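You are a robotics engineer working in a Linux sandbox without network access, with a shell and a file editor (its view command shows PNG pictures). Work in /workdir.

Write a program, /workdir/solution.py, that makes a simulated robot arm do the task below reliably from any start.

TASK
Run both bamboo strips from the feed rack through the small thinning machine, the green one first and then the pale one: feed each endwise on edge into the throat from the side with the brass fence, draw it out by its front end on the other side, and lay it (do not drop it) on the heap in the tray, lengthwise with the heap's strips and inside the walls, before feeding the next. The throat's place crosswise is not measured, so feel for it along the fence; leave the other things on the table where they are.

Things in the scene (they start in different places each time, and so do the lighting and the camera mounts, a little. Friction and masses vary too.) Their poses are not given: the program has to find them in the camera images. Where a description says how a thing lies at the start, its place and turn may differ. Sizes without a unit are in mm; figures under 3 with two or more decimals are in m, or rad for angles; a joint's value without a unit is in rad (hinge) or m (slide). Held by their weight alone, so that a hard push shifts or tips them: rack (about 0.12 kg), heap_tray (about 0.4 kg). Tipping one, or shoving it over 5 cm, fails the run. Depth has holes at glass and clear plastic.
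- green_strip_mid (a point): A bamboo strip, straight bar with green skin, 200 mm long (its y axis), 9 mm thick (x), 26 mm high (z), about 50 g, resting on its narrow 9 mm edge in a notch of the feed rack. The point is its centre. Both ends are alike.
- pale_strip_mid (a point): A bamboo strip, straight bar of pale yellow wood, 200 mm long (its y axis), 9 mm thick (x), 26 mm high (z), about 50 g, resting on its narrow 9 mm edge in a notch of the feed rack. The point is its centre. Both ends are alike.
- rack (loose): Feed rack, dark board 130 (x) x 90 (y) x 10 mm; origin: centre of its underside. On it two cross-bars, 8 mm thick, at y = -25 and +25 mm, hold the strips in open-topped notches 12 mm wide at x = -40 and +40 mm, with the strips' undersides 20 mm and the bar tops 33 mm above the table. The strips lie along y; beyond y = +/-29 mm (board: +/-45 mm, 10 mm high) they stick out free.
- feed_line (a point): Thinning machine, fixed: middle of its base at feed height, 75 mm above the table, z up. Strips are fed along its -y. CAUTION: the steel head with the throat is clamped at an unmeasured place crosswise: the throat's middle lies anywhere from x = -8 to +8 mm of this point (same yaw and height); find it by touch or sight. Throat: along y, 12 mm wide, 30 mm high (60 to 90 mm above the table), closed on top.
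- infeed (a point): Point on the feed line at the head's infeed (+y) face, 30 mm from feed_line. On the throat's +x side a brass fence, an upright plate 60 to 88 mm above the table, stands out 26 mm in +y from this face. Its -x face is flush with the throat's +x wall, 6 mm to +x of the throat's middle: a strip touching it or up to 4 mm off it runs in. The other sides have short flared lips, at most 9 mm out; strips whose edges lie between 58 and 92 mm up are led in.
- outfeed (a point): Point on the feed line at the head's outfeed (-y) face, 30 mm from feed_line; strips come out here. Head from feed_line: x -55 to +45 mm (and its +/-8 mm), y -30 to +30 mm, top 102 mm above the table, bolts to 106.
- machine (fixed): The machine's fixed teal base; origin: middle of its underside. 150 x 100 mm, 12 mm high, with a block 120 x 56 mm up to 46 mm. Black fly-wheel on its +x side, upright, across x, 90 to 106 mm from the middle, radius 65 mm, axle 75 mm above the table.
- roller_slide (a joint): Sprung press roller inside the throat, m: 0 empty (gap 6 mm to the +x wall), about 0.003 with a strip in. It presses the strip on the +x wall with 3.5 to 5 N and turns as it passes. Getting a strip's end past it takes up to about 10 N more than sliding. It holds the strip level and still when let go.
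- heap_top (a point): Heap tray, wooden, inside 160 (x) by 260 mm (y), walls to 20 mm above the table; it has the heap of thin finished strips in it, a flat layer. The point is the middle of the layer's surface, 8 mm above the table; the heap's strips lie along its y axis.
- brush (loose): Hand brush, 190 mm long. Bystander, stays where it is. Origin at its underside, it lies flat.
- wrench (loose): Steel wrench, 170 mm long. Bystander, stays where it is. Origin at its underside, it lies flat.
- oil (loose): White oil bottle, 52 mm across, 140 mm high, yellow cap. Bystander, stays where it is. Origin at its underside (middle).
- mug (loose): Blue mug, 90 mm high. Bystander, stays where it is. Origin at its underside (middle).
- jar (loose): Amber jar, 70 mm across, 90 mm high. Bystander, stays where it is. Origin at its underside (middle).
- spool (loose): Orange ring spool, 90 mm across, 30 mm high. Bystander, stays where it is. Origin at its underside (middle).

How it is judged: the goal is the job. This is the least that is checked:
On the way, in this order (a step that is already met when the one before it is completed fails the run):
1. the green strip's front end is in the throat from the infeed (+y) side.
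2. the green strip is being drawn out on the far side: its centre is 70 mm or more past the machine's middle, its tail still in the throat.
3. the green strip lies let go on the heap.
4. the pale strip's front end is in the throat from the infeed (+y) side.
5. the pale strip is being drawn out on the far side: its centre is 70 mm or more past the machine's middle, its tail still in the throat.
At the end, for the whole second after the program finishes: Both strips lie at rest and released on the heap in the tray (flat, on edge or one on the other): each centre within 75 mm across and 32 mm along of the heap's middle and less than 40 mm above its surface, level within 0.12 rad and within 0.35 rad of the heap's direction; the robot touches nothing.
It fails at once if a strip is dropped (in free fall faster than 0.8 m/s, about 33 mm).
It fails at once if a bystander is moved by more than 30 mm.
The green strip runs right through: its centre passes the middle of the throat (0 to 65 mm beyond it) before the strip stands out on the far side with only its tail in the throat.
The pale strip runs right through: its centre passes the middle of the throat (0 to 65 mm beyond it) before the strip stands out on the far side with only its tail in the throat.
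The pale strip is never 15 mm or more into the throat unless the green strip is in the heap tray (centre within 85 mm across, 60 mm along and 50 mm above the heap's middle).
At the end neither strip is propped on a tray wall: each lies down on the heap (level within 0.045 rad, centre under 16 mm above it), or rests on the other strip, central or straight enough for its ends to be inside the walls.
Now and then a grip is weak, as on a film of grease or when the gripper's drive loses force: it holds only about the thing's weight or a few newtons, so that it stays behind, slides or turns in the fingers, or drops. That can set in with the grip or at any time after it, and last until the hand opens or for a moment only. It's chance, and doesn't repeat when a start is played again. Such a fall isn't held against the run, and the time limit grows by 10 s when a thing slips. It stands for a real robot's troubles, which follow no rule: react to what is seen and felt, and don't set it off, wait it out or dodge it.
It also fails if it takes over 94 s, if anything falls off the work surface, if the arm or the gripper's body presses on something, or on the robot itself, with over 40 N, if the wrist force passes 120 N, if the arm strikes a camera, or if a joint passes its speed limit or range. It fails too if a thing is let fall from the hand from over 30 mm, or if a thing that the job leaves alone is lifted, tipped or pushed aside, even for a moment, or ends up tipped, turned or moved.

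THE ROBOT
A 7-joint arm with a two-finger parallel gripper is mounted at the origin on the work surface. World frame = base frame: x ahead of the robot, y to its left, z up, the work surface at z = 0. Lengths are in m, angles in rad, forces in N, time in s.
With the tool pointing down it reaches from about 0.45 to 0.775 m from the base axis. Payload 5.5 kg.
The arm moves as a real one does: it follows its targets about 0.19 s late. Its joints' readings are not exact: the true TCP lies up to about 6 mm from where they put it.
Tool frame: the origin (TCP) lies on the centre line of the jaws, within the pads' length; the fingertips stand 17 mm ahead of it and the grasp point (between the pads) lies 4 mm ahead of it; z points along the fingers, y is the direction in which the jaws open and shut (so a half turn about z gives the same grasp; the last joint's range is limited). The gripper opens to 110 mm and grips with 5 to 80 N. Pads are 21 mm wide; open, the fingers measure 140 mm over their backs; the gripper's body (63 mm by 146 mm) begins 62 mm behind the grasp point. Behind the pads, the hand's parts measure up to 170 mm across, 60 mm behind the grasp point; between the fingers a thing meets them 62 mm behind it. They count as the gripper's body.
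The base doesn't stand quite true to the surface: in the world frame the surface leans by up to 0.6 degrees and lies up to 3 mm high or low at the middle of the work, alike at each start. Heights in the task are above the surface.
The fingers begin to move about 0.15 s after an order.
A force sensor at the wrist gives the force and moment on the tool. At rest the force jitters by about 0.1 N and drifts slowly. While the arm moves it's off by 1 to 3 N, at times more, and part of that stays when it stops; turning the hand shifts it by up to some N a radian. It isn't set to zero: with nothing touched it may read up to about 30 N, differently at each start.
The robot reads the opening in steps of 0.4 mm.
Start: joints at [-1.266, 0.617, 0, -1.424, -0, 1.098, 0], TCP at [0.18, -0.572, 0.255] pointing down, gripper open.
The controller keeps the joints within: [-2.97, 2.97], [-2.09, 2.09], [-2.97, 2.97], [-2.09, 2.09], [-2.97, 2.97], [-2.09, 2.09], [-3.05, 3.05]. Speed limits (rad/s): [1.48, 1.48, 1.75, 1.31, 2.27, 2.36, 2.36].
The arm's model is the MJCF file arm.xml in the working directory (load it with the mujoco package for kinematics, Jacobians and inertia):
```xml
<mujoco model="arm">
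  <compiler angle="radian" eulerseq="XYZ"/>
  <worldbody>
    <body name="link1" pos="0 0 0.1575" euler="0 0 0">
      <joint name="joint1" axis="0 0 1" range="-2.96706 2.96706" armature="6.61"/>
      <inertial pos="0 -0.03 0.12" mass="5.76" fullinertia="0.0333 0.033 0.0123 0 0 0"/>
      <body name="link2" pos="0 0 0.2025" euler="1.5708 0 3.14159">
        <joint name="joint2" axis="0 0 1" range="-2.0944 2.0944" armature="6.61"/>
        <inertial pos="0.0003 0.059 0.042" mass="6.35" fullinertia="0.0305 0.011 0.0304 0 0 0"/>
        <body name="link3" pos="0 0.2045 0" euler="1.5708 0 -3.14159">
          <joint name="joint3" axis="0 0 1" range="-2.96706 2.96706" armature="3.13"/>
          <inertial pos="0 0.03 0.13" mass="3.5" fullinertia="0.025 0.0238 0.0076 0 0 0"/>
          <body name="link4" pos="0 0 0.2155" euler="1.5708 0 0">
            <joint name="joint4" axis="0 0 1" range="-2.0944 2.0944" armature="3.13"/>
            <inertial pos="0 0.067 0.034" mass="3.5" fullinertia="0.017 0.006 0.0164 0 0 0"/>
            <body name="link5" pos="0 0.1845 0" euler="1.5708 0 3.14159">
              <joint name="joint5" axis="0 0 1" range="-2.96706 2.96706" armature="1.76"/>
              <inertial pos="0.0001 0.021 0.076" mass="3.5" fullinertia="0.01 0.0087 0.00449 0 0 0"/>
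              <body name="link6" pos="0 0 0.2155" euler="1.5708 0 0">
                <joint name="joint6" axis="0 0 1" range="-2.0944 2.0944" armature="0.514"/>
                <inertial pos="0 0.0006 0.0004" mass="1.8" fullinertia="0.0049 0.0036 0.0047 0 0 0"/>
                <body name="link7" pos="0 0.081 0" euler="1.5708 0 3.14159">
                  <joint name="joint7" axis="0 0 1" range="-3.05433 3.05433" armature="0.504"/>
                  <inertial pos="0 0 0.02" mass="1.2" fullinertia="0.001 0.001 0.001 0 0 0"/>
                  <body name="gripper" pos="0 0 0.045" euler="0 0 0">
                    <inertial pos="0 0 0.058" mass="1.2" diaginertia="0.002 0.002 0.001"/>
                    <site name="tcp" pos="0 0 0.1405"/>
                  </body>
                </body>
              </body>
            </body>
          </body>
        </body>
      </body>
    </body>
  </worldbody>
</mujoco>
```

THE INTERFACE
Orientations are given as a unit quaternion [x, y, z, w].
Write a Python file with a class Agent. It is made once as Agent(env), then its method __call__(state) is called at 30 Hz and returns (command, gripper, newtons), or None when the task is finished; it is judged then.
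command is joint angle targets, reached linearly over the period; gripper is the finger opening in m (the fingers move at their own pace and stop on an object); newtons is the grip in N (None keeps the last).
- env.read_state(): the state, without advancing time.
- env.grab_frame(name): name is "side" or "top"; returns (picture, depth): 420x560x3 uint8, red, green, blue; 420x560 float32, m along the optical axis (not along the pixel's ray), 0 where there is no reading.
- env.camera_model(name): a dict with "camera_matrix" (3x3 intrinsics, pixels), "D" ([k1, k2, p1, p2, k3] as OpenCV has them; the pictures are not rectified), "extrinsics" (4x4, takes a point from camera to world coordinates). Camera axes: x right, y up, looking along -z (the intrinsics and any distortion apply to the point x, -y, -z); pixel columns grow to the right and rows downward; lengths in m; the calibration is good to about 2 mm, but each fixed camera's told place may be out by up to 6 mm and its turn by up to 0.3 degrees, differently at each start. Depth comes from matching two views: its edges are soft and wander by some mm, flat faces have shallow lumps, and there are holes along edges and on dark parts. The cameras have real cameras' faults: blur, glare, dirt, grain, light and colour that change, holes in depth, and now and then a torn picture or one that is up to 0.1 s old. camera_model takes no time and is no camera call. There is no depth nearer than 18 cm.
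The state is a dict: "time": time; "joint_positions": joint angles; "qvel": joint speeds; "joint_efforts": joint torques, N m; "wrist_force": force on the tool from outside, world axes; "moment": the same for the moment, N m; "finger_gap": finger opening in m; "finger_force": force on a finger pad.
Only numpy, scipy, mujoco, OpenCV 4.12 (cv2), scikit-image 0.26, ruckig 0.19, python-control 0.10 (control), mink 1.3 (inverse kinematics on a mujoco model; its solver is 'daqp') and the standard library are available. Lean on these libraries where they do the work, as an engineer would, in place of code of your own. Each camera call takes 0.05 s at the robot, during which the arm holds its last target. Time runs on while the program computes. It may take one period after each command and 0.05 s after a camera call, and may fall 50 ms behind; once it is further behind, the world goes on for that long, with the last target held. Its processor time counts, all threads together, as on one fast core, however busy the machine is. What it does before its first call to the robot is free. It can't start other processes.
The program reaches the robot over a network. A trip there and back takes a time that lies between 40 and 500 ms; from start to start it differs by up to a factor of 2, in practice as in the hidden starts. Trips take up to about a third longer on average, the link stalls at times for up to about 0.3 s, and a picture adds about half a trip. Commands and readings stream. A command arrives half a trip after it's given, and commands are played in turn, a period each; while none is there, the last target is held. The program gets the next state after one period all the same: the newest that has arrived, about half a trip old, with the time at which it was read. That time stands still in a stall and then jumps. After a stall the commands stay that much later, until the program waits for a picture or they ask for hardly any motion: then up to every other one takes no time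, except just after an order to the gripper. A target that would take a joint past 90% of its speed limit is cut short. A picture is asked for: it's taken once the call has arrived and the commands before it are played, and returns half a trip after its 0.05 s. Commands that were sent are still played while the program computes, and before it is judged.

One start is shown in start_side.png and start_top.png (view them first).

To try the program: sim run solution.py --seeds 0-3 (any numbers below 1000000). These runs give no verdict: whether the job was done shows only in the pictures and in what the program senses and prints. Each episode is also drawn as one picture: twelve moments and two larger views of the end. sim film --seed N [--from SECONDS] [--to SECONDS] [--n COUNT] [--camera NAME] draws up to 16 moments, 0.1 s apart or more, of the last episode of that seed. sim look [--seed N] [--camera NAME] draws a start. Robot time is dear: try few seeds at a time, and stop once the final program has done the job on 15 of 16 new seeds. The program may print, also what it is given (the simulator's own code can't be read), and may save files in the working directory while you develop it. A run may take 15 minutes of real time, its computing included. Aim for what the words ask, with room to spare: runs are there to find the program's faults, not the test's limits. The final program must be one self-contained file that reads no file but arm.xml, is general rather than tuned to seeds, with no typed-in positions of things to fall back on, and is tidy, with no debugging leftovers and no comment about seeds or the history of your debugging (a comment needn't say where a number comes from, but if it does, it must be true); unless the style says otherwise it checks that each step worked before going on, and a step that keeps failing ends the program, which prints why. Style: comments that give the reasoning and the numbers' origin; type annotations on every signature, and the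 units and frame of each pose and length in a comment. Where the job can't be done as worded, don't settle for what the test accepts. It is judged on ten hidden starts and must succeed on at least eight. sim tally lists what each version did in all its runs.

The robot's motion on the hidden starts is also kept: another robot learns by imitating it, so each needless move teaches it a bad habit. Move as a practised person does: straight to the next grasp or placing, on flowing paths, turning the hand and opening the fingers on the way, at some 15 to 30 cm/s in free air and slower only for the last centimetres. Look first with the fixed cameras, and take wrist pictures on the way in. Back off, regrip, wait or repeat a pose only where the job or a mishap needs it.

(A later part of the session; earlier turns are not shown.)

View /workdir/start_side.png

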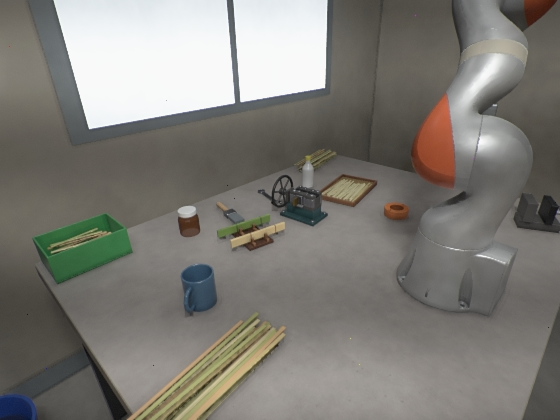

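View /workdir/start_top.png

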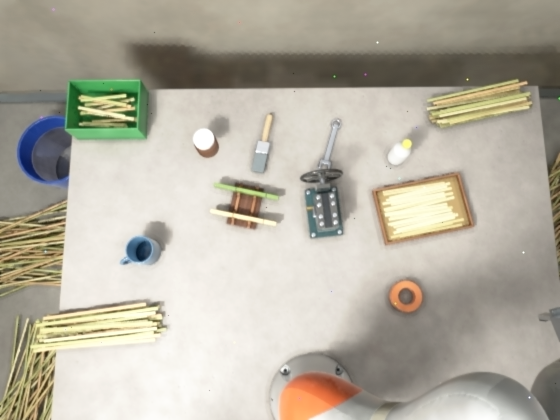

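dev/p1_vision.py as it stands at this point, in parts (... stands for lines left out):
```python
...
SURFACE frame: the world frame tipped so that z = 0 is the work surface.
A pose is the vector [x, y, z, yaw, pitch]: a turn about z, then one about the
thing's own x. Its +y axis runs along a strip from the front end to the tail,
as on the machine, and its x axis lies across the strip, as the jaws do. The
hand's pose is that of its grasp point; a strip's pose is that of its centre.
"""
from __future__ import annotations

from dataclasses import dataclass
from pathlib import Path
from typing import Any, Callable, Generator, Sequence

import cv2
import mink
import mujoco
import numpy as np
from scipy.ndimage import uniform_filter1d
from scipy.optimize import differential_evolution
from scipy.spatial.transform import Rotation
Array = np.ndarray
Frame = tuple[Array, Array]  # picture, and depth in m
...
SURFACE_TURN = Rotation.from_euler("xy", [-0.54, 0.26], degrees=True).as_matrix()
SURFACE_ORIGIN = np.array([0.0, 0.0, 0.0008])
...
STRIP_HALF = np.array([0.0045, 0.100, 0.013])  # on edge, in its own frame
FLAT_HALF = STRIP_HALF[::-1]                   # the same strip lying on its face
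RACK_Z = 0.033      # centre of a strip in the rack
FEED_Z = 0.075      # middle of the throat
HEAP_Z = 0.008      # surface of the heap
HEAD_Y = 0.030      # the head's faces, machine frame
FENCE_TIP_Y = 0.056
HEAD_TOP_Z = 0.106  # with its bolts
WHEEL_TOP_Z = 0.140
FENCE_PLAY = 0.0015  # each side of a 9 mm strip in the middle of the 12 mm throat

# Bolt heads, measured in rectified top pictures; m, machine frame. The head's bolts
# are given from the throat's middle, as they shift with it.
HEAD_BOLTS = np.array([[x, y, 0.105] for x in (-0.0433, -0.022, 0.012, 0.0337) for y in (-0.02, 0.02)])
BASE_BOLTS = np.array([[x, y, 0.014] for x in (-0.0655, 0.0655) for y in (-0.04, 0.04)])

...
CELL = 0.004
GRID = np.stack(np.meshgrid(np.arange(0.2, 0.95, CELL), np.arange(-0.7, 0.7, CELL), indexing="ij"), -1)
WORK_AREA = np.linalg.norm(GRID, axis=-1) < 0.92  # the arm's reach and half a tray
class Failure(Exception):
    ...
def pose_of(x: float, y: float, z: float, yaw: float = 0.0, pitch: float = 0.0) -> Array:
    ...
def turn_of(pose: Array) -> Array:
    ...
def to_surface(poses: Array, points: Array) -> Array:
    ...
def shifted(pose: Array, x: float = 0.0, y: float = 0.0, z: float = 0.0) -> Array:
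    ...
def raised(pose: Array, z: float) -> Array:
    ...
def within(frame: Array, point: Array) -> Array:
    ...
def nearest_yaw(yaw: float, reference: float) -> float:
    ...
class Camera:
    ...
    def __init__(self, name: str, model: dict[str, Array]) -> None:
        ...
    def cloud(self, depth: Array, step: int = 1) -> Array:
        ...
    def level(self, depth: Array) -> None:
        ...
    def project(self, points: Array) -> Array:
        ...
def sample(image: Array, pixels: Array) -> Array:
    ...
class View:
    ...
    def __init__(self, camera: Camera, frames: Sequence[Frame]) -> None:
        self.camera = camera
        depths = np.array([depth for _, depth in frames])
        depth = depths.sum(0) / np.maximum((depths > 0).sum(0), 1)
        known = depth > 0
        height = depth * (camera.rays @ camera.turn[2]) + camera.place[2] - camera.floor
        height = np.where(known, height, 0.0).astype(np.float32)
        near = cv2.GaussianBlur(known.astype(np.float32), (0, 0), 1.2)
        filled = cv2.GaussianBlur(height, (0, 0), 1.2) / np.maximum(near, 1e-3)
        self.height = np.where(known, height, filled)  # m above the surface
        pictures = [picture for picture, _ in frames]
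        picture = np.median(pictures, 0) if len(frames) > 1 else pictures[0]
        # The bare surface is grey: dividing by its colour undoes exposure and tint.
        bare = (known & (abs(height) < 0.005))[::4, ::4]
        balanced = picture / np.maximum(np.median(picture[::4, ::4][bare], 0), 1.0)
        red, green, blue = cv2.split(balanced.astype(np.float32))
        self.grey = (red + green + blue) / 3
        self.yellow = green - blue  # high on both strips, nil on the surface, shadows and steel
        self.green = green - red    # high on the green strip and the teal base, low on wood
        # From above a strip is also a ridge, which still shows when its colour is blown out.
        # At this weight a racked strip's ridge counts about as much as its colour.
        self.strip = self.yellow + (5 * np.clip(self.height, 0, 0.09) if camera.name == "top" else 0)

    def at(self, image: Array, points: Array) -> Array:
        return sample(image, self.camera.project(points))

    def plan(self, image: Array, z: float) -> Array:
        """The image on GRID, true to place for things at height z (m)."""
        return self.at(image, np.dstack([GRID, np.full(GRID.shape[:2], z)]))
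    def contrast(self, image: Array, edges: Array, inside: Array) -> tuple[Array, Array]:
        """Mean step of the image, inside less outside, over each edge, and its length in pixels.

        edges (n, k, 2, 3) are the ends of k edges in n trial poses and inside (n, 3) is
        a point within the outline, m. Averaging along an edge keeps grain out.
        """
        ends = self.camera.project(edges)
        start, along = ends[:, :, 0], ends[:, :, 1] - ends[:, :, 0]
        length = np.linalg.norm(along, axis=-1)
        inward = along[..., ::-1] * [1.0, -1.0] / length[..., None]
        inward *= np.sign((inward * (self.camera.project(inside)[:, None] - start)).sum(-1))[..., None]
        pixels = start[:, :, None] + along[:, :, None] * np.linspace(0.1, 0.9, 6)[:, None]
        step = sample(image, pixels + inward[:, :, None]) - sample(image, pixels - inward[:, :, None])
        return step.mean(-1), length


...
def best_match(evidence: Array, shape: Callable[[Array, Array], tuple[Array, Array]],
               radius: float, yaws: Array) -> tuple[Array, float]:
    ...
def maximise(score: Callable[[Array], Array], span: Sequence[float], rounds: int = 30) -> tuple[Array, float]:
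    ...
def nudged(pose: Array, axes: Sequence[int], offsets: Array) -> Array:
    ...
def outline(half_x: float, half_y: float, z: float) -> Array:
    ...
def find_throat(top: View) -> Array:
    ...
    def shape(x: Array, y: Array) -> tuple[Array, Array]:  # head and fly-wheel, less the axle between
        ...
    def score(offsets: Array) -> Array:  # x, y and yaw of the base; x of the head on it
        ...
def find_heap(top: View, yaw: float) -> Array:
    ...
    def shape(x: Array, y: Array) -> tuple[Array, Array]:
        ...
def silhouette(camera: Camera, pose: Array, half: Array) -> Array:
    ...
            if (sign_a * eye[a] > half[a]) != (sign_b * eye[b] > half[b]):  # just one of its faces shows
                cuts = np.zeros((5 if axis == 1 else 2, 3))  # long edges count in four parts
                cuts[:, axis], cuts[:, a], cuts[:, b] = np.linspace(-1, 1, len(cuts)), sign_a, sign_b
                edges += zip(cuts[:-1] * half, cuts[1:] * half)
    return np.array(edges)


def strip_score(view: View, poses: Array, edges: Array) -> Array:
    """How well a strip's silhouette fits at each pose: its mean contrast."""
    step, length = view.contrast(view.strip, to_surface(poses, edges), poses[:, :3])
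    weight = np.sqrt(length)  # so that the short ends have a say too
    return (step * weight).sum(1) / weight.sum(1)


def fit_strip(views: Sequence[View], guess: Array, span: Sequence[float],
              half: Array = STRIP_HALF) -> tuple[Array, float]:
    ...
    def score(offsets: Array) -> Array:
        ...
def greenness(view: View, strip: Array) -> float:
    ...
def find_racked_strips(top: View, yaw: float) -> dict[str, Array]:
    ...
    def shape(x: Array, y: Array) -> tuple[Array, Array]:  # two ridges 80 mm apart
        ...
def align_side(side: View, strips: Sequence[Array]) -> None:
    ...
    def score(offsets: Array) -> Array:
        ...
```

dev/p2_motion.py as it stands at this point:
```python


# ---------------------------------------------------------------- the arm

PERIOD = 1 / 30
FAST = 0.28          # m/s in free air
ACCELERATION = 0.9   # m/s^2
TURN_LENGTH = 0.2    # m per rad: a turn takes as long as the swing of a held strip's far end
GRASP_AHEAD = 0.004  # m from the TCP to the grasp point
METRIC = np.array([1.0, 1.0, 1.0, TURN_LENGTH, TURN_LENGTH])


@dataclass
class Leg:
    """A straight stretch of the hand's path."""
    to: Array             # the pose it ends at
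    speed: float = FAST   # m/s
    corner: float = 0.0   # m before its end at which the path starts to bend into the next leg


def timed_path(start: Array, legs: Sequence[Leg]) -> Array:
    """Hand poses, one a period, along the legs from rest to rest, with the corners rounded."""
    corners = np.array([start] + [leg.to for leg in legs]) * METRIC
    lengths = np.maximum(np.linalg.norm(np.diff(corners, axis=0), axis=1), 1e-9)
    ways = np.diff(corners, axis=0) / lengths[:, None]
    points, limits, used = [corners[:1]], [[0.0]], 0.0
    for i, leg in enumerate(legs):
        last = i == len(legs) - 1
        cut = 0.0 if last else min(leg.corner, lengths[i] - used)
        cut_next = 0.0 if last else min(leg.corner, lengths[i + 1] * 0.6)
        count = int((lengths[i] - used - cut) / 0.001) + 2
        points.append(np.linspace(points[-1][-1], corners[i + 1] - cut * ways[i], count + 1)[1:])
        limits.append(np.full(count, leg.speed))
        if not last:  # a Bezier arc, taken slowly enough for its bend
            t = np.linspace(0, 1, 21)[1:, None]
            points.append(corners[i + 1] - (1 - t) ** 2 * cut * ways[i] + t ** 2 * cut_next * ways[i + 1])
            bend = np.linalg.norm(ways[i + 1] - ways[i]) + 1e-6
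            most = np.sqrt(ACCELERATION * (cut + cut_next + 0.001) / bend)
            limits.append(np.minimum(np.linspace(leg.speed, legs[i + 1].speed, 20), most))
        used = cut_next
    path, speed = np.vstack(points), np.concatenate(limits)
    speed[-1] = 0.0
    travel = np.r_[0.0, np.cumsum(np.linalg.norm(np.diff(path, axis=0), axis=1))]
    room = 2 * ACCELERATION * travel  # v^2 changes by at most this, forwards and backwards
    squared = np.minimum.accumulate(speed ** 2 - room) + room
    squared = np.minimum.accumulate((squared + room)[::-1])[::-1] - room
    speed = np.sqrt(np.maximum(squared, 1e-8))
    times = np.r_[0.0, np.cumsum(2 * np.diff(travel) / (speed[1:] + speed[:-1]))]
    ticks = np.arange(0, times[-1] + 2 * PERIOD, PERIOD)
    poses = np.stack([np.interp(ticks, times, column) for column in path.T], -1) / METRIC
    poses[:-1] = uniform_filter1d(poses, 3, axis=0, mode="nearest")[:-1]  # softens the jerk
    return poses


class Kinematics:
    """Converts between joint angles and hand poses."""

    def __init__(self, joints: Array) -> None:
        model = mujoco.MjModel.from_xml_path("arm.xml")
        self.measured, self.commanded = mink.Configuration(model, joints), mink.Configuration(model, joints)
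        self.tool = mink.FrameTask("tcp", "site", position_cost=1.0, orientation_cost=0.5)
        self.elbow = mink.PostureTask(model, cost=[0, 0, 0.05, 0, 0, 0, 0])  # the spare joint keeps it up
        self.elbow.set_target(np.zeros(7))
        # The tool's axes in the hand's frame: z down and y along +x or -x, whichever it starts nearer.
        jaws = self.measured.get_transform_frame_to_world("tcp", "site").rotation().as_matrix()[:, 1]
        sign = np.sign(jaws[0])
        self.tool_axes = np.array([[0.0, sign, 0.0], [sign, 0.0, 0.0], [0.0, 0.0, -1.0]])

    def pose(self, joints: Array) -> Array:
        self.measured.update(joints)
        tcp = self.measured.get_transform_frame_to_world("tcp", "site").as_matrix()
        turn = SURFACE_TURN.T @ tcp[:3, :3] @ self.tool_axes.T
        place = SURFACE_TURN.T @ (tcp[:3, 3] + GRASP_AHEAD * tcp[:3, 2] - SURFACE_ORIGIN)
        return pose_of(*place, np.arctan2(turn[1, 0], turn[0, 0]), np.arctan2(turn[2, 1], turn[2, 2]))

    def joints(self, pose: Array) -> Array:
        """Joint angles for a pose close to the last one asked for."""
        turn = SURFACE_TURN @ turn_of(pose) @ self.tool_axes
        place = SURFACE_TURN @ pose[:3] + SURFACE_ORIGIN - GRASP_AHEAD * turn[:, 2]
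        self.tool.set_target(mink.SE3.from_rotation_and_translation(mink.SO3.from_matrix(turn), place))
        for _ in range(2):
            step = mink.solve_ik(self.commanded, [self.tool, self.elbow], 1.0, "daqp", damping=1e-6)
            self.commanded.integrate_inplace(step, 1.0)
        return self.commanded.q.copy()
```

```bash
cd /workdir; python - <<'E'
s=open("dev/p1_vision.py").read()
a=s.index("        # From above a strip is also a ridge"); b=s.index("    def at(self")
s=s[:a]+'''        # From above a strip is also a ridge, which still shows when its colour is blown out.
        # At this weight a racked strip's ridge counts about as much as its colour.
        ridge = 5 * np.clip(self.height, 0, 0.09) if camera.name == "top" else 0
        shown = np.where(self.height < ARM_Z, self.yellow + ridge, np.nan)  # NaN: hidden by the arm
        self.strip = {"pale": shown, "green": shown + self.green}

'''+s[b:]
s=s.replace("return step.mean(-1), length","return np.nan_to_num(step).mean(-1), length")
s=s.replace("WHEEL_TOP_Z = 0.140\n","ARM_Z = 0.12        # no strip is carried this high, so the arm is what shows above it\n")
a=s.index("def strip_score")
s=s[:a]+'''@dataclass
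class Strip:
    """What is known of one strip."""
    colour: str
    pose: Array            # where it was last seen or left
    flat: bool = False     # it has fallen on its face
    through: bool = False  # it has been pushed through the machine
    laid: bool = False     # it has been seen lying on the heap


def strip_score(view: View, colour: str, poses: Array, edges: Array) -> Array:
    """How well a strip's silhouette fits at each pose: its mean contrast."""
    step, length = view.contrast(view.strip[colour], to_surface(poses, edges), poses[:, :3])
    weight = np.sqrt(length)  # so that the short ends have a say too
    return (step * weight).sum(1) / weight.sum(1)


def fit_strip(views: Sequence[View], colour: str, guess: Array, span: Sequence[float],
              half: Array = STRIP_HALF, rounds: int = 30) -> tuple[Array, float]:
    """The strip's pose within span (m and rad, along and about its own axes) of a guess, and its contrast."""
    axes = np.flatnonzero(span)
    outlines = [silhouette(view.camera, guess, half) for view in views]

    def score(offsets: Array) -> Array:
        poses = nudged(guess, axes, offsets)
        return np.mean([strip_score(v, colour, poses, e) for v, e in zip(views, outlines)], 0)

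    offsets, contrast = maximise(score, np.array(span)[axes], rounds)
    return nudged(guess, axes, offsets[None])[0], contrast


def greenness(view: View, pose: Array) -> float:
    """Above zero along the green strip, below it along the pale one."""
    spine = np.c_[np.zeros(20), np.linspace(-0.09, 0.09, 20), np.full(20, 0.005)]
    return float(np.median(view.at(view.green, to_surface(pose[None], spine))))


def find_racked_strips(top: View, yaw: float) -> list[Strip]:
    """The green strip and the pale one in the rack, with their yaw nearest the given one."""
    def shape(x: Array, y: Array) -> tuple[Array, Array]:  # two ridges 80 mm apart
        off = abs(abs(x) - 0.04)
        return (off < 0.005) & (abs(y) < 0.1), (off > 0.012) & (off < 0.024) & (abs(y) < 0.1)

    evidence = top.plan(np.clip(top.height / 0.03, 0, 1) + np.clip(top.yellow / 0.3, 0, 1), 0.04)
    rack, margin = best_match(evidence * WORK_AREA, shape, 0.125, np.radians(np.arange(-90, 90, 3)))
    if margin < 0.4:  # a clear view gives over 0.8
        raise Failure("the strips are not in view in the rack")
    rack[3] = nearest_yaw(rack[3], yaw)
    notches = sorted((shifted(rack, x=x, z=RACK_Z) for x in (-0.04, 0.04)), key=lambda p: -greenness(top, p))
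    return [Strip(colour, fit_strip([top], colour, notch, [0.006, 0.025, 0, 0.07, 0])[0])
            for colour, notch in zip(("green", "pale"), notches)]


def align_side(side: View, strips: Sequence[Strip]) -> None:
    """Shift the side camera across its line of sight until it agrees with the top one on the strips."""
    across = side.camera.turn[:, :2].T
    outlines = [silhouette(side.camera, strip.pose, STRIP_HALF) for strip in strips]

    def score(offsets: Array) -> Array:
        shift = np.pad(offsets @ across, ((0, 0), (0, 2)))
        return sum(strip_score(side, s.colour, s.pose + shift, e) for s, e in zip(strips, outlines))

    side.camera.place = side.camera.place - maximise(score, [0.016, 0.012])[0] @ across


def find_stray(top: View, side: View, before: View, colour: str, places: Sequence[Array]) -> tuple[Array, bool]:
    """Search everywhere for a strip that left the hand: its pose, and whether it lies flat.

    It is a bar of its colour that was not there in the first look, `before`; places are the
    poses that the green strip and the pale one had in that look.
    """
    def shape(x: Array, y: Array) -> tuple[Array, Array]:  # wide enough for either way up
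        return (abs(x) < 0.008) & (abs(y) < 0.1), (abs(x) > 0.018) & (abs(x) < 0.03) & (abs(y) < 0.1)

    is_green = top.green > np.mean([greenness(before, place) for place in places])
    new = (np.clip((top.height - before.height) / 0.015, -0.5, 1)
           + np.clip((abs(top.yellow - before.yellow) + abs(top.green - before.green)) / 0.2, 0, 1))
    # Where it stood in the rack it is no news, and is told by its height and colour alone.
    notch = places[colour == "pale"]
    patch = np.zeros(new.shape, np.uint8)
    cv2.fillPoly(patch, [top.camera.project(to_surface(notch[None], outline(0.016, 0.11, 0)[:, 0])).astype(np.int32)], 1)
    new = np.where(patch, np.clip(top.height / 0.03, 0, 1) + np.clip(top.yellow / 0.3, 0, 1), new)
    new *= is_green == (colour == "green")
    layers = [top.plan(new * (abs(top.height - z) < 0.025), z) for z in (0.01, 0.045, 0.08)]
    rough, margin = best_match(np.max(layers, 0) * WORK_AREA, shape, 0.11, np.radians(np.arange(-90, 90, 4)))
    if margin < 0.25:
        raise Failure(f"the {colour} strip is lost: it is nowhere in view")
    fits = [fit_strip([top, side], colour, raised(rough, z), [0.012, 0.04, 0.014, 0.08, 0.22], half, 50) + (flat,)
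            for z, half, flat in ((0.024, STRIP_HALF, False), (0.048, STRIP_HALF, False),
                                  (0.072, STRIP_HALF, False), (0.016, FLAT_HALF, True))]
    pose, _, flat = max(fits, key=lambda fit: fit[1])
    return pose, flat


def free_place(scene: View, strip: Array) -> Array:
    """A bare place on the surface near a held strip's pose, to which its low end can be trailed."""
    grey = cv2.GaussianBlur(scene.grey, (0, 0), 1)
    flat_things = abs(grey / cv2.medianBlur(np.uint8(np.clip(grey * 100, 1, 255)), 31) * 100 - 1) > 0.35
    taken = np.float32((cv2.GaussianBlur(scene.height, (0, 0), 1.5) > 0.008) | flat_things)
    offsets = np.mgrid[-0.2:0.201:0.02, -0.04:0.161:0.02, -0.4:0.41:0.4].reshape(3, -1).T
    start = np.r_[strip[:2], 0.01, strip[3], 0.0]
    places = nudged(start, [0, 1, 3], offsets)
    bar = np.pad(np.mgrid[-0.02:0.021:0.01, -0.115:0.116:0.01].reshape(2, -1).T, ((0, 0), (0, 1)))
    fingers = np.pad(np.mgrid[-0.05:0.051:0.01, 0.04:0.091:0.01].reshape(2, -1).T, ((0, 0), (0, 1)))
    covered = scene.at(taken, to_surface(places, np.vstack([bar, fingers]))).sum(1)
    swept = sum(scene.at(taken, to_surface(start + share * (places - start), bar[bar[:, 1] < 0])).mean(1)
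                for share in (0.25, 0.5, 0.75))
    reach = np.linalg.norm(to_surface(places, np.array([0.0, 0.065, 0.0]))[:, :2], axis=1)
    cost = covered + swept + np.linalg.norm(offsets * [1, 1, 0.1], axis=1) + 100 * (abs(reach - 0.6) > 0.15)
    return raised(places[cost.argmin()], STRIP_HALF[2])
'''
open("dev/p1_vision.py","w").write(s.replace("from pathlib import Path\n","").replace("from dataclasses","from collections import deque\nfrom dataclasses"))
E
cat > dev/p3_job.py <<'E'


# ---------------------------------------------------------------- the job

# The grip is 35 mm from a strip's end. Pushed in until the fingers are 9 mm from the fence, the
# strip then stands 60 mm out of the far face: room for the same grip by its front end.
GRIP_ALONG = 0.065   # m from the strip's centre
GRIP_ABOVE = 0.007   # m: the fingertips then stay 7 mm above whatever the strip stands on
PUSHED_Y = -0.090    # m, machine frame: the front end at the end of the push
FEEL_Y = 0.047       # m: the front end midway between the lips (39 mm) and the fence's tip
DRAWN_Y = -0.250     # m: the hand with the tail out, even if the strip has slid to its very end
FINGER_REACH = 0.013  # m from the grasp point to the fingertips
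TRAVEL_Z = 0.18      # m: the fingertips clear the fly-wheel and the bottle (140 mm)
WIDE, NARROW = 0.046, 0.028  # m, openings for where the cameras put a strip, and where the hand left it
FIRM, LIGHT = 50.0, 15.0     # N. A light grip lets the strip slide rather than be forced down
LANE_X, LANE_GAP = -0.032, 0.046  # m across the heap: the first strip's place, and room for a finger
MISHAPS = 4          # for each strip, before the program gives up

Step = Generator[None, None, Any]  # yields once a period, having set the targets


class Mishap(Exception):
    """A step went wrong in a way that may be put right; its text says how."""


class Agent:
    """Looks once, then for each strip: pick, feel for the fence, push, step over, draw, lay."""

    def __init__(self, env: Any) -> None:
        self.env = env
        self.top, self.side = (Camera(name, env.camera_model(name)) for name in ("top", "side"))
        joints = env.read_state()["joint_positions"]
        self.kinematics = Kinematics(joints)
        self.hand = self.kinematics.pose(joints)  # pose as measured
        self.target = self.hand                   # pose as commanded
        self.gap, self.opening, self.grip = 0.11, WIDE, FIRM  # m measured, m and N commanded
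        self.loads: deque[Array] = deque(maxlen=18)  # recent wrist force (N) and moment (N m), surface axes
        self.fence_felt = False
        self.job = self.run()

    def __call__(self, state: dict[str, Any]) -> tuple[Array, float, float] | None:
        self.hand, self.gap = self.kinematics.pose(state["joint_positions"]), state["finger_gap"]
        self.loads.append(np.array([state["wrist_force"], state["moment"]]) @ SURFACE_TURN)
        try:
            next(self.job)
        except StopIteration:
            return None
        except Failure as failure:
            print(f"Stopped: {failure}.")
            return None
        return self.kinematics.joints(self.target), self.opening, self.grip

    # ---- sensing

    def look(self, camera: Camera) -> View:
        return View(camera, [self.env.grab_frame(camera.name)])

    def load(self, readings: int = 1) -> Array:
        """Force (row 0, N) and moment (row 1, N m) in the hand's axes, averaged; only changes count."""
        return np.mean(list(self.loads)[-readings:], 0) @ turn_of(self.hand)

    def pressed_up(self, newtons: float) -> bool:
        """Whether the upward force has just risen by this much; its zero wanders with the pose."""
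        recent = np.array(self.loads)[:, 0, 2]
        return recent[-1] - np.median(recent[:12]) > newtons

    def empty(self) -> bool:
        """The fingers have met: the gap is under half a strip's thickness."""
        return self.gap < STRIP_HALF[0]

    def in_throat(self, pose: Array) -> bool:
        """Whether a strip at this pose lies along the feed line with part of it in the head."""
        ends = within(self.throat, to_surface(pose[None], np.array([[0, -0.1, 0], [0, 0.1, 0]]))[0])
        low, high = sorted(ends[:, 1])
        inner = ends[abs(ends[:, 1]).argmin()]
        return (abs(ends[:, 0]) < 0.012).all() and abs(inner[2]) < 0.018 and low < HEAD_Y and high > -HEAD_Y

    # ---- moving

    def follow(self, *legs: Leg, until: Callable[[], bool] | None = None, yielding: bool = False) -> Step:
        """Move along the legs. Returns True if `until` cut that short.

        A yielding hand gives way across and vertically to forces beyond the roller's own 5 N.
        """
        zero, given = self.load(4)[0], np.zeros(3)
        for pose in timed_path(self.target, legs):
            if until and until():
                return True
            if yielding:
                force = self.load(2)[0] - zero
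                excess = force - np.clip(force, [-6.0, -np.inf, -4.0], [7.0, np.inf, 4.0])
                # Slow, as the arm is stiff (10 to 40 N/mm) and answers 0.3 s late.
                given += np.clip(0.0004 * excess, -0.004, 0.004) * PERIOD
            self.target = shifted(pose, *given)
            yield
        return False

    def wait(self, seconds: float, until: Callable[[], bool] | None = None) -> Step:
        """Hold still. Returns True if `until` cut that short."""
        for _ in range(round(seconds / PERIOD)):
            if until and until():
                return True
            yield
        return False

    def settle(self) -> Step:
        """Let the arm catch up with its target."""
        yield from self.wait(1.0, until=lambda: np.linalg.norm((self.target - self.hand) * METRIC) < 0.0015)

    def crossing(self, to: Array) -> list[Leg]:
        """Legs that take the empty hand up, over whatever stands between, to above a pose."""
        if np.linalg.norm(to[:2] - self.target[:2]) < 0.02 and abs(to[3] - self.target[3]) < 0.15:
            return []
        legs = [Leg(raised(self.target, TRAVEL_Z), corner=0.1)] if self.target[2] < TRAVEL_Z - 0.01 else []
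        middle = raised((self.target + to) / 2, (max(self.target[2], TRAVEL_Z) + TRAVEL_Z) / 2)
        radius = np.linalg.norm(middle[:2])
        if radius < 0.47:  # a straight line would pass too near the base for the elbow
            middle[:2] *= 0.48 / radius
            legs.append(Leg(middle, corner=0.25))
        return legs + [Leg(raised(to, TRAVEL_Z), corner=0.1)]

    def close(self) -> Step:
        """Close on a strip. Returns the load just before the fingers met it."""
        self.grip, free = FIRM, self.load()
        for _ in range(round(1.5 / PERIOD)):
            self.opening = max(self.opening - 0.12 * PERIOD, 0.0)  # gently: the rack is light
            yield
            if self.gap > 0.03 or self.gap > NARROW - 0.002:
                free = self.load(4)
            if self.gap < 2 * STRIP_HALF[0] + 0.0015:
                break
        self.opening = 0.0
        yield from self.wait(2 * PERIOD)
        if self.empty():
            raise Mishap("the fingers closed on nothing")
        return free

    def release(self, width: float) -> Step:
        held = self.gap
        self.opening = width
        if not (yield from self.wait(2.0, until=lambda: self.gap > min(held + 0.004, width - 0.002))):
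            raise Failure("the fingers do not open")

    def set_down(self, hand: Array) -> Step:
        """From just above, lower the held strip until it rests, near the given pose of the hand."""
        self.grip = LIGHT
        touched = yield from self.follow(
            Leg(shifted(hand, z=0.003), 0.04, corner=0.002), Leg(shifted(hand, z=-0.008), 0.007),
            until=lambda: self.pressed_up(3.0) or self.empty())
        if touched:
            self.target = raised(self.target, self.hand[2])  # takes back what the arm still had to go

    # ---- the steps

    def survey(self) -> None:
        """Find everything before the arm comes into view."""
        top = [self.env.grab_frame("top") for _ in range(3)]  # their median is rid of a torn one
        side = self.env.grab_frame("side")
        self.top.level(np.median([depth for _, depth in top], 0))
        self.side.level(side[1])
        self.scene = View(self.top, top)
        self.throat = find_throat(self.scene)                 # pose of the throat's middle
        self.heap = find_heap(self.scene, self.throat[3])     # pose of the middle of the heap's surface
        self.strips = find_racked_strips(self.scene, self.throat[3])
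        self.racked = [strip.pose for strip in self.strips]
        view = View(self.side, [side])
        align_side(view, self.strips)
        # What a strip in full view scores from the side, to judge later fits by.
        self.full = {s.colour: fit_strip([view], s.colour, s.pose, [0, 0.003, 0.002, 0, 0], rounds=3)[1]
                     for s in self.strips}

    def feeding(self, front_y: float, x: float = 0.0) -> Array:
        """The hand's pose with the strip's front end at (x, front_y), m in the throat's frame."""
        return shifted(self.throat, x, front_y + STRIP_HALF[1] + GRIP_ALONG, GRIP_ABOVE)

    def held(self) -> Array:
        """The pose of a strip held by its tail, if it has not slipped."""
        return shifted(self.target, y=-GRIP_ALONG, z=-GRIP_ABOVE)

    def pick(self, strip: Strip) -> Step:
        """Take the strip by its tail and bring its front end beside the fence."""
        if strip.flat:
            raise Failure(f"the {strip.colour} strip has fallen on its face and cannot be fed on edge")
        grasp = shifted(strip.pose, y=GRIP_ALONG, z=GRIP_ABOVE)
        self.opening = WIDE
        yield from self.follow(*self.crossing(grasp), Leg(shifted(grasp, z=0.025), corner=0.01), Leg(grasp, 0.1))
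        free = yield from self.close()
        # Its weight, 50 g at 65 mm, shows as 0.03 N m once it hangs free. That is read during
        # the upright lift, before a strip that still lay in its notch could drag the rack along.
        moments: list[float] = []

        def slipping() -> bool:
            if 0.003 < self.hand[2] - grasp[2] and len(moments) < 4:
                moments.append((self.load() - free)[1, 0])
            return self.empty() or len(moments) == 4 and np.mean(moments) < 0.013

        lifted = np.r_[grasp[:2], max(FEED_Z + GRIP_ABOVE, grasp[2] + 0.03), grasp[3], 0.0]
        front = within(self.throat, shifted(lifted, y=-GRIP_ALONG - STRIP_HALF[1]))
        stand_off = -0.003 if self.fence_felt else -0.013  # m; cameras and arm may disagree by 12 mm
        ready = self.feeding(FEEL_Y + 0.004, stand_off)
        # The front end comes in from beyond the fence and the fly-wheel, unless it is on their free side.
        way_y = np.clip(front[1], FEEL_Y + 0.012, 0.085) if front[0] < -0.02 else 0.085
        legs = [Leg(lifted, 0.09, corner=0.008)]
        if front[0] > -0.02 and front[1] < way_y:
            legs.append(Leg(lifted + np.r_[turn_of(self.throat)[:, 1] * (way_y - front[1]), 0, 0], corner=0.01))
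        legs += [Leg(self.feeding(way_y, stand_off), 0.22, corner=0.02), Leg(ready, 0.12)]
        if (yield from self.follow(*legs, until=slipping)):
            if np.linalg.norm(self.target[:2] - grasp[:2]) < 0.03 and not self.empty():
                yield from self.follow(Leg(shifted(grasp, z=0.012), 0.1), until=self.empty)
                yield from self.set_down(grasp)
            raise Mishap("it slipped as it was lifted")

    def check_grip(self, strip: Strip) -> Step:
        """See how the strip sits in the hand. Returns how far (m) it lies back from where it should."""
        yield from self.wait(0.15)
        views = [self.look(self.side), self.look(self.top)]
        seen, _ = fit_strip(views, strip.colour, self.held(), [0.012, 0.02, 0.008, 0, 0.06])
        _, contrast = fit_strip(views[:1], strip.colour, seen, [0, 0.003, 0.002, 0, 0], rounds=3)
        _, back, up = within(self.held(), shifted(seen, y=-STRIP_HALF[1])) + [0, STRIP_HALF[1], 0]
        print("grip", within(self.held(), seen) * 1e3, np.degrees(seen[4]), up * 1e3, contrast / self.full[strip.colour])
        # The lips lead in a front end that is up to 4 mm off; the look is good to about 2 mm.
        if contrast < 0.4 * self.full[strip.colour] or abs(back) > 0.012 or abs(up) > 0.006:
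            yield from self.put_aside(strip)
            raise Mishap("it turned or slid in the fingers")
        return back

    def put_aside(self, strip: Strip) -> Step:
        """Stand a badly held strip on the bare surface, to be taken afresh."""
        if self.empty():
            return
        strip.pose = free_place(self.scene, self.held())
        hand = shifted(strip.pose, y=GRIP_ALONG, z=GRIP_ABOVE)
        if not (yield from self.follow(Leg(raised(hand, self.target[2]), 0.12, corner=0.01),
                                       Leg(shifted(hand, z=0.015), 0.1), until=self.empty)):
            yield from self.set_down(hand)

    def feel_fence(self, strip: Strip, back: float) -> Step:
        """Move the front end sideways until it touches the fence, which fixes the throat for the arm."""
        yield from self.wait(4 * PERIOD)
        zero, start = self.load(4), within(self.throat, self.target)[0]

        def push_back() -> float:  # N on the front end, from the moment, which is far steadier than the force
            return (zero - self.load())[1, 2] / (GRIP_ALONG + STRIP_HALF[1])

        touched = yield from self.follow(
            Leg(self.feeding(FEEL_Y - back, start + 0.002), 0.03, corner=0.002),
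            Leg(self.feeding(FEEL_Y - back, 0.02), 0.014), until=lambda: push_back() > 0.5 or self.empty())
        if not touched or self.empty():
            yield from self.put_aside(strip)
            raise Mishap("it did not meet the fence")
        give = push_back() / 1700  # m; the front end gives about 1 mm to 1.7 N
        error = turn_of(self.throat)[:, 0] * (within(self.throat, self.hand)[0] - give - FENCE_PLAY)
        print("fence", error * 1e3)
        # Arm and cameras disagree by this much, so all that the cameras have placed moves with it.
        shift = np.r_[error, 0.0, 0.0]
        self.throat, self.heap = self.throat + shift, self.heap + shift
        self.racked = [pose + shift for pose in self.racked]
        for other in self.strips:
            other.pose = other.pose + shift
        for camera in (self.top, self.side):
            camera.place = camera.place + error
        self.fence_felt = True
        self.target = self.feeding(within(self.feeding(0.0), self.target)[1], FENCE_PLAY)

    def push(self, strip: Strip, front_y: float) -> Step:
        """Push the strip, whose front end is at front_y (m, throat's frame), through until it stands out."""
        zero = self.load(8)
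        legs = [Leg(self.feeding(front_y - 0.008), 0.03, corner=0.003)]
        if front_y > 0:
            legs.append(Leg(self.feeding(-0.012), 0.04, corner=0.005))  # slowly up to and past the roller
        jammed = yield from self.follow(*legs, Leg(self.feeding(PUSHED_Y), 0.1), yielding=True,
                                        until=lambda: (self.load() - zero)[0, 1] > 22.0 or self.empty())
        if jammed:  # sliding and the roller together take under 15 N
            self.target = shifted(self.hand, y=0.002)
        if self.empty():
            raise Mishap("it fell from the fingers on the way in")
        yield from self.wait(0.2)
        # Only its tail shows. It can only have stayed behind, by as much as the whole push.
        seen, contrast = fit_strip([self.look(self.side)], strip.colour, shifted(self.held(), y=0.05),
                                   [0, 0.065, 0.003, 0, 0.02], rounds=25)
        print("pushed", within(self.held(), seen) * 1e3, contrast / self.full[strip.colour], jammed)
        front_y = within(self.throat, seen)[1] - STRIP_HALF[1]
        if contrast < 0.15 * self.full[strip.colour] or front_y > HEAD_Y - 0.012:
            self.fence_felt = False
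            yield from self.follow(Leg(shifted(self.target, y=0.03), 0.08))
            yield from self.put_aside(strip)
            raise Mishap("it did not run into the throat")
        strip.pose = shifted(self.throat, y=front_y + STRIP_HALF[1])
        yield from self.release(NARROW + 0.008)
        if front_y > PUSHED_Y + 0.015:
            raise Mishap("it stayed behind as the hand pushed")

    def feed(self, strip: Strip) -> Step:
        yield from self.pick(strip)
        back = yield from self.check_grip(strip)
        if not self.fence_felt:
            yield from self.feel_fence(strip, back)
        yield from self.push(strip, within(self.feeding(0.0), self.target)[1])

    def feed_on(self, strip: Strip) -> Step:
        """Take the tail of a strip that is part way in, where it may droop, and push it the rest."""
        front_y = within(self.throat, shifted(strip.pose, y=-STRIP_HALF[1]))[1]
        grasp = shifted(strip.pose, y=GRIP_ALONG, z=GRIP_ABOVE)
        grasp = shifted(np.r_[grasp[:3], self.throat[3], grasp[4]], x=-within(self.throat, grasp)[0])
        x, y, z = within(grasp, self.target)
        astride = abs(x) < 0.005 and y > -0.15 and z < 0.04  # the open fingers can just run back along it
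        self.opening = WIDE
        yield from self.follow(*([] if astride else self.crossing(grasp)), Leg(grasp, 0.12))
        yield from self.close()
        yield from self.follow(Leg(self.feeding(front_y), 0.06))
        yield from self.push(strip, front_y)

    def draw(self, strip: Strip) -> Step:
        """Step over the head, take the front end, draw the strip out and lay it on the heap."""
        strip.through = True
        centre_y = within(self.throat, strip.pose)[1]
        grasp_y = min(centre_y - GRIP_ALONG, -HEAD_Y - 0.028)  # half a pad and the cameras' error off the head
        grasp = shifted(self.throat, y=grasp_y, z=GRIP_ABOVE)
        if abs(within(self.throat, self.target)[0]) < 0.005:  # on the feed line a low hop is enough
            over = HEAD_TOP_Z + FINGER_REACH + 0.022
            legs = [Leg(raised(self.target, over), corner=0.03), Leg(raised(grasp, over), corner=0.025)]
        else:
            legs = self.crossing(grasp)
        self.opening = NARROW + 0.008
        yield from self.follow(*legs, Leg(shifted(grasp, z=0.015), 0.2, corner=0.005), Leg(grasp, 0.1))
        yield from self.close()
        yield from self.lay(strip, pose_of(0, grasp_y - centre_y, GRIP_ABOVE),
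                            Leg(shifted(self.throat, y=DRAWN_Y, z=GRIP_ABOVE), 0.14, corner=0.008))

    def fetch(self, strip: Strip) -> Step:
        """Take a strip that has been through by its middle, wherever it fell, and lay it on the heap."""
        above = FINGER_REACH - 0.002 if strip.flat else GRIP_ABOVE  # flat, the fingertips reach 2 mm under its centre
        grasp = shifted(strip.pose, z=above)
        self.opening = WIDE + 0.008 * strip.flat
        yield from self.follow(*self.crossing(grasp), Leg(shifted(grasp, z=0.012), 0.12))
        if (yield from self.follow(Leg(grasp, 0.012), until=lambda: self.pressed_up(5.0))):
            self.target = shifted(self.hand, z=0.001)
        yield from self.close()
        yield from self.lay(strip, pose_of(0, 0, above + self.target[2] - grasp[2]),
                            Leg(raised(self.target, self.target[2] + 0.04), 0.1, corner=0.01))

    def lay(self, strip: Strip, grip: Array, out: Leg) -> Step:
        """Take the strip, held at `grip` (m, its own frame), by the leg `out` and on to the heap."""
        others = [within(self.heap, other.pose)[0] for other in self.strips if other.laid]
        lane = others[0] - np.sign(others[0]) * LANE_GAP if others else LANE_X
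        half = FLAT_HALF if strip.flat else STRIP_HALF
        place = shifted(self.heap, x=lane, z=half[2])
        place[3] = nearest_yaw(place[3], self.target[3])
        hand = shifted(place, *grip[:3])
        # It comes over the 20 mm walls with 20 mm to spare.
        if (yield from self.follow(out, Leg(shifted(hand, z=0.035), 0.22, corner=0.02), Leg(shifted(hand, z=0.012), 0.12),
                                   until=self.empty, yielding=self.in_throat(strip.pose))):
            raise Mishap("it left the fingers on its way to the heap")
        yield from self.set_down(hand)
        if self.empty():
            raise Mishap("it left the fingers over the heap")
        yield from self.release(NARROW + 0.016 * strip.flat)
        top = self.look(self.top)
        strip.pose, contrast = fit_strip([top], strip.colour, place, [0.012, 0.045, 0, 0.06, 0], half)
        print("laid", within(place, strip.pose) * 1e3, contrast)
        if contrast < 0.02 or not self.on_heap(strip):
            raise Mishap("it was not seen to lie inside the walls")
        strip.laid = True
        for other in self.strips:
            if not other.through:  # the first grasp may have nudged the rack
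                other.pose, _ = fit_strip([top], other.colour, other.pose, [0.02, 0.02, 0, 0.25, 0], rounds=40)

    def on_heap(self, strip: Strip) -> bool:
        """Whether the strip lies low and lengthwise, with its ends 8 mm or more inside the walls."""
        ends = within(self.heap, to_surface(strip.pose[None], np.array([[0, -0.1, 0], [0, 0.1, 0]]))[0])
        return (abs(ends) < [0.062, 0.122, 0.026]).all() and np.ptp(ends[:, 0]) < 0.05

    def find_again(self, strip: Strip) -> Step:
        """After a mishap, let go and see where the strip is."""
        yield from self.settle()
        beside = not self.empty() and not strip.through
        yield from self.release(WIDE)
        if beside:  # it was left between the fingers, where the side camera sees it
            yield from self.wait(0.3)
            lodged = self.in_throat(strip.pose)
            span = [0, 0.012, 0.02, 0, 0.2] if lodged else [0, 0.04, 0.003, 0, 0.03]
            guess = shifted(strip.pose, x=within(strip.pose, self.target)[0])
            seen, contrast = fit_strip([self.look(self.side)], strip.colour, guess, span, rounds=50)
            print("beside", within(guess, seen) * 1e3, np.degrees(seen[4]), contrast / self.full[strip.colour])
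            if contrast > (0.25 if lodged else 0.55) * self.full[strip.colour]:
                strip.pose = seen
                return
        # The arm hides its own side of the machine from the top camera, so it goes to the other.
        away = shifted(self.throat, y=0.25 if strip.through else -0.25)
        yield from self.follow(*self.crossing(away))
        yield from self.settle()
        pose, strip.flat = find_stray(self.look(self.top), self.look(self.side), self.scene, strip.colour, self.racked)
        if nearest_yaw(pose[3], self.throat[3]) != pose[3] and np.cos(pose[3] - self.throat[3]) < 0:
            pose[3:] = nearest_yaw(pose[3], self.throat[3]), -pose[4]
        strip.pose = pose
        print("stray", within(self.throat, pose) * 1e3, np.degrees(pose[3:]), strip.flat)
        strip.laid = strip.through and self.on_heap(strip)

    def run_through(self, strip: Strip) -> Step:
        """Do whichever step the strip's place calls for, until it lies on the heap."""
        mishaps = 0
        while not strip.laid:
            try:
                if not self.in_throat(strip.pose):
                    yield from self.fetch(strip) if strip.through else self.feed(strip)
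                elif within(self.throat, strip.pose)[1] - STRIP_HALF[1] > PUSHED_Y + 0.015:
                    yield from self.feed_on(strip)
                else:
                    yield from self.draw(strip)
            except Mishap as mishap:
                print(f"The {strip.colour} strip: {mishap}.")
                mishaps += 1
                if mishaps > MISHAPS:
                    raise Failure(f"the {strip.colour} strip went wrong {mishaps} times; last, {mishap}") from mishap
                yield from self.find_again(strip)

    def run(self) -> Step:
        self.survey()
        for strip in self.strips:
            yield from self.run_through(strip)
        yield from self.follow(Leg(raised(self.target, max(self.target[2], 0.1))))
        yield from self.settle()
        print("Both strips lie on the heap.")
E
python - <<'E'
s=open("/workdir/dev/p3_job.py").read()
a=s.index("    def close(self)");b=s.index("    def release(")
s=s[:a]+'''    def close(self, width: float = 2 * STRIP_HALF[0]) -> Step:
        """Close on a strip of this width (m). Returns the load just before the fingers met it."""
        self.grip, free, start = FIRM, self.load(), self.opening
        for _ in range(round(2.0 / PERIOD)):
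            self.opening = max(self.opening - 0.15 * PERIOD, 0.0)  # gently: the rack is light
            yield
            if self.gap > start - 0.008:
                free = self.load(4)
            if self.gap < width + 0.0015 and self.opening == 0.0:
                break
        yield from self.wait(3 * PERIOD)
        if self.empty():
            raise Mishap("the fingers closed on nothing")
        return free

'''+s[b:]
s=s.replace('''        yield from self.close()
        yield from self.lay(strip, pose_of(0, 0, above''','''        yield from self.close(2 * (FLAT_HALF if strip.flat else STRIP_HALF)[0])
        yield from self.lay(strip, pose_of(0, 0, above''')
s=s.replace("if nearest_yaw(pose[3], self.throat[3]) != pose[3] and np.cos","if np.cos")
open("/workdir/dev/p3_job.py","w").write(s)
E
cat > dev/b.sh <<'E'
cd /workdir; cat dev/p1_vision.py dev/p2_motion.py dev/p3_job.py > solution.py; (cat solution.py; echo 'np.set_printoptions(precision=1,suppress=True)'; cat $1 dev/logger.py) > dev/run.py
E
sh dev/b.sh; sim run dev/run.py --seeds 0-3
```

```text
seed 0: ran (72.28 s, 2.01 s of it while the program computed)
  peaks (forces smoothed over 0.04 s; joint_speed as a share of its limit): {'wrist_N': 63.19, 'joint_speed': 0.58}
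  printed:
    LOG 26317_16262
    grip [ 4.8 -1.   2.7] 0.6363254384084557 1.5533733135060652 0.4552892528990087
    fence [-4.9 -0.4 -0. ]
    pushed [-0.   0.2  2.1] 0.2625959859333765 False
    laid [-4.5 -4.4  0. ] 0.10034056127965449
    grip [-1.1  5.2  2.6] 1.3090341629092572 0.3391704023278236 0.5524095269379659
    pushed [-0.   1.1  2. ] 0.33215663943055646 False
    laid [-2.4 37.   0. ] 0.0476447360474906
    The pale strip: it was not seen to lie inside the walls.
    stray [ -35.4 -279.   -44.4] [2.6 4.8] False
    The pale strip: the fingers closed on nothing.
    stray [ -42.5 -273.5  -26.1] [ 2.7 12.6] False
    The pale strip: the fingers closed on nothing.
    stray [ -42.7 -270.2  -25.3] [ 1.6 12.6] False
    The pale strip: the fingers closed on nothing.
    stray [ -42.4 -278.3  -36.9] [3.7 7.4] False
    laid [-2.3 35.   0. ] 0.03403292486642966
    The pale strip: it was not seen to lie inside the walls.
    Stopped: the pale strip went wrong 5 times; last, it was not seen to lie inside the walls.
seed 1: ran (37.62 s, 0.94 s of it while the program computed)
  peaks (forces smoothed over 0.04 s; joint_speed as a share of its limit): {'wrist_N': 31.62, 'joint_speed': 0.43}
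  printed:
    LOG 26317_16263
    grip [ 0.9  1.6 -3.8] -0.8588348576863479 -2.2798385682722966 0.6586589682469712
    fence [ 0.7 -0.1  0. ]
    pushed [ 0.   2.2 -0.9] 0.3707500184997782 False
    laid [-2.9 -0.7  0. ] 0.13515376113185304
    grip [-1.8 -1.8 -1.1] -1.7111880511362878 1.9104709143552001 0.7756557974956159
    pushed [0.  2.2 0.5] 0.40452598598426753 False
    laid [-3.6 33.3  0. ] 0.05141827163343945
    The pale strip: it was not seen to lie inside the walls.
    stray [  41.8 -213.1  -49.3] [ 9.6 -1.2] False
    Both strips lie on the heap.
seed 2: ran (87.25 s, 2.39 s of it while the program computed)
  peaks (forces smoothed over 0.04 s; joint_speed as a share of its limit): {'wrist_N': 29.25, 'joint_speed': 0.54}
  printed:
    LOG 26317_16265
    grip [ 4.5  6.  -2.8] 3.429621302429633 -8.828083875874096 0.3369927719698698
    The green strip: it turned or slid in the fingers.
    beside [0.  2.2 3. ] 0.9912861333849856 0.5480804281791194
    stray [-67.9 187.8 -60.8] [-17.3   0.4] False
    The green strip: it slipped as it was lifted.
    beside [0.  3.5 3. ] 0.5474374243992618 0.6341620109486892
    grip [ 7.2 -3.9 -6.2] 1.174837552756089 -8.219137003249097 0.5159907594209846
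    The green strip: it turned or slid in the fingers.
    beside [-0.  -0.8  3. ] 1.0775803971725904 0.5368847707000984
    stray [-69.3 184.7 -60.7] [-17.3   0.3] False
    grip [ 5.1  1.5 -0.7] 0.2314531321098222 -1.14856784996141 0.5067989907448832
    fence [-5.7 -0.6 -0. ]
    pushed [0.  2.8 0.8] 0.299986345098776 False
    laid [-3.9 -3.2  0. ] 0.11293543472458697
    grip [-0.3  1.5  0.6] 0.4066674334620792 -0.11840998355421017 0.5417234270786113
    pushed [0.  3.4 1.2] 0.3843858035864912 False
    laid [-0.2 43.4  0. ] 0.05508315543065285
    The pale strip: it was not seen to lie inside the walls.
    stray [-122.9 -293.4  -24.6] [-4.7 12.6] False
    The pale strip: the fingers closed on nothing.
    stray [-123.3 -305.4  -34.1] [-2.6 10.8] False
    The pale strip: the fingers closed on nothing.
    stray [-139.7 -308.7  -63.6] [-4.9  0. ] True
    Both strips lie on the heap.
seed 3: stopped at 26.67 s: the arm or the gripper's body pressed on something with over 40 N (gripper body/arm wrist3 on jar_c2) (26.67 s, 0.62 s of it while the program computed)
  peaks (forces smoothed over 0.04 s; joint_speed as a share of its limit): {'wrist_N': 56.28, 'joint_speed': 0.51}
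  printed:
    LOG 26317_16267
    grip [ 3.2  1.  -1.5] 1.0805993032974262 -3.4017460077841317 0.6753261503167753
    fence [-2.5  0.2 -0. ]
    pushed [-0.   2.5  0.5] 0.32822186890887467 False
    laid [-1.2 -2.2  0. ] 0.11519136013729736
    grip [ 2.2 -0.4 -1.9] 1.2807130171214671 -4.134751998020214 0.870142900212153
    pushed [ 0.  -0.9 -3. ] 0.7779566399429599 True
    The pale strip: it did not run into the throat.
seed 0 drawn, picture: /workdir/pics/film_18_0.png
seed 1 drawn, picture: /workdir/pics/film_18_1.png
seed 2 drawn, picture: /workdir/pics/film_18_2.png
seed 3 drawn, picture: /workdir/pics/film_18_3.png
4 run
```

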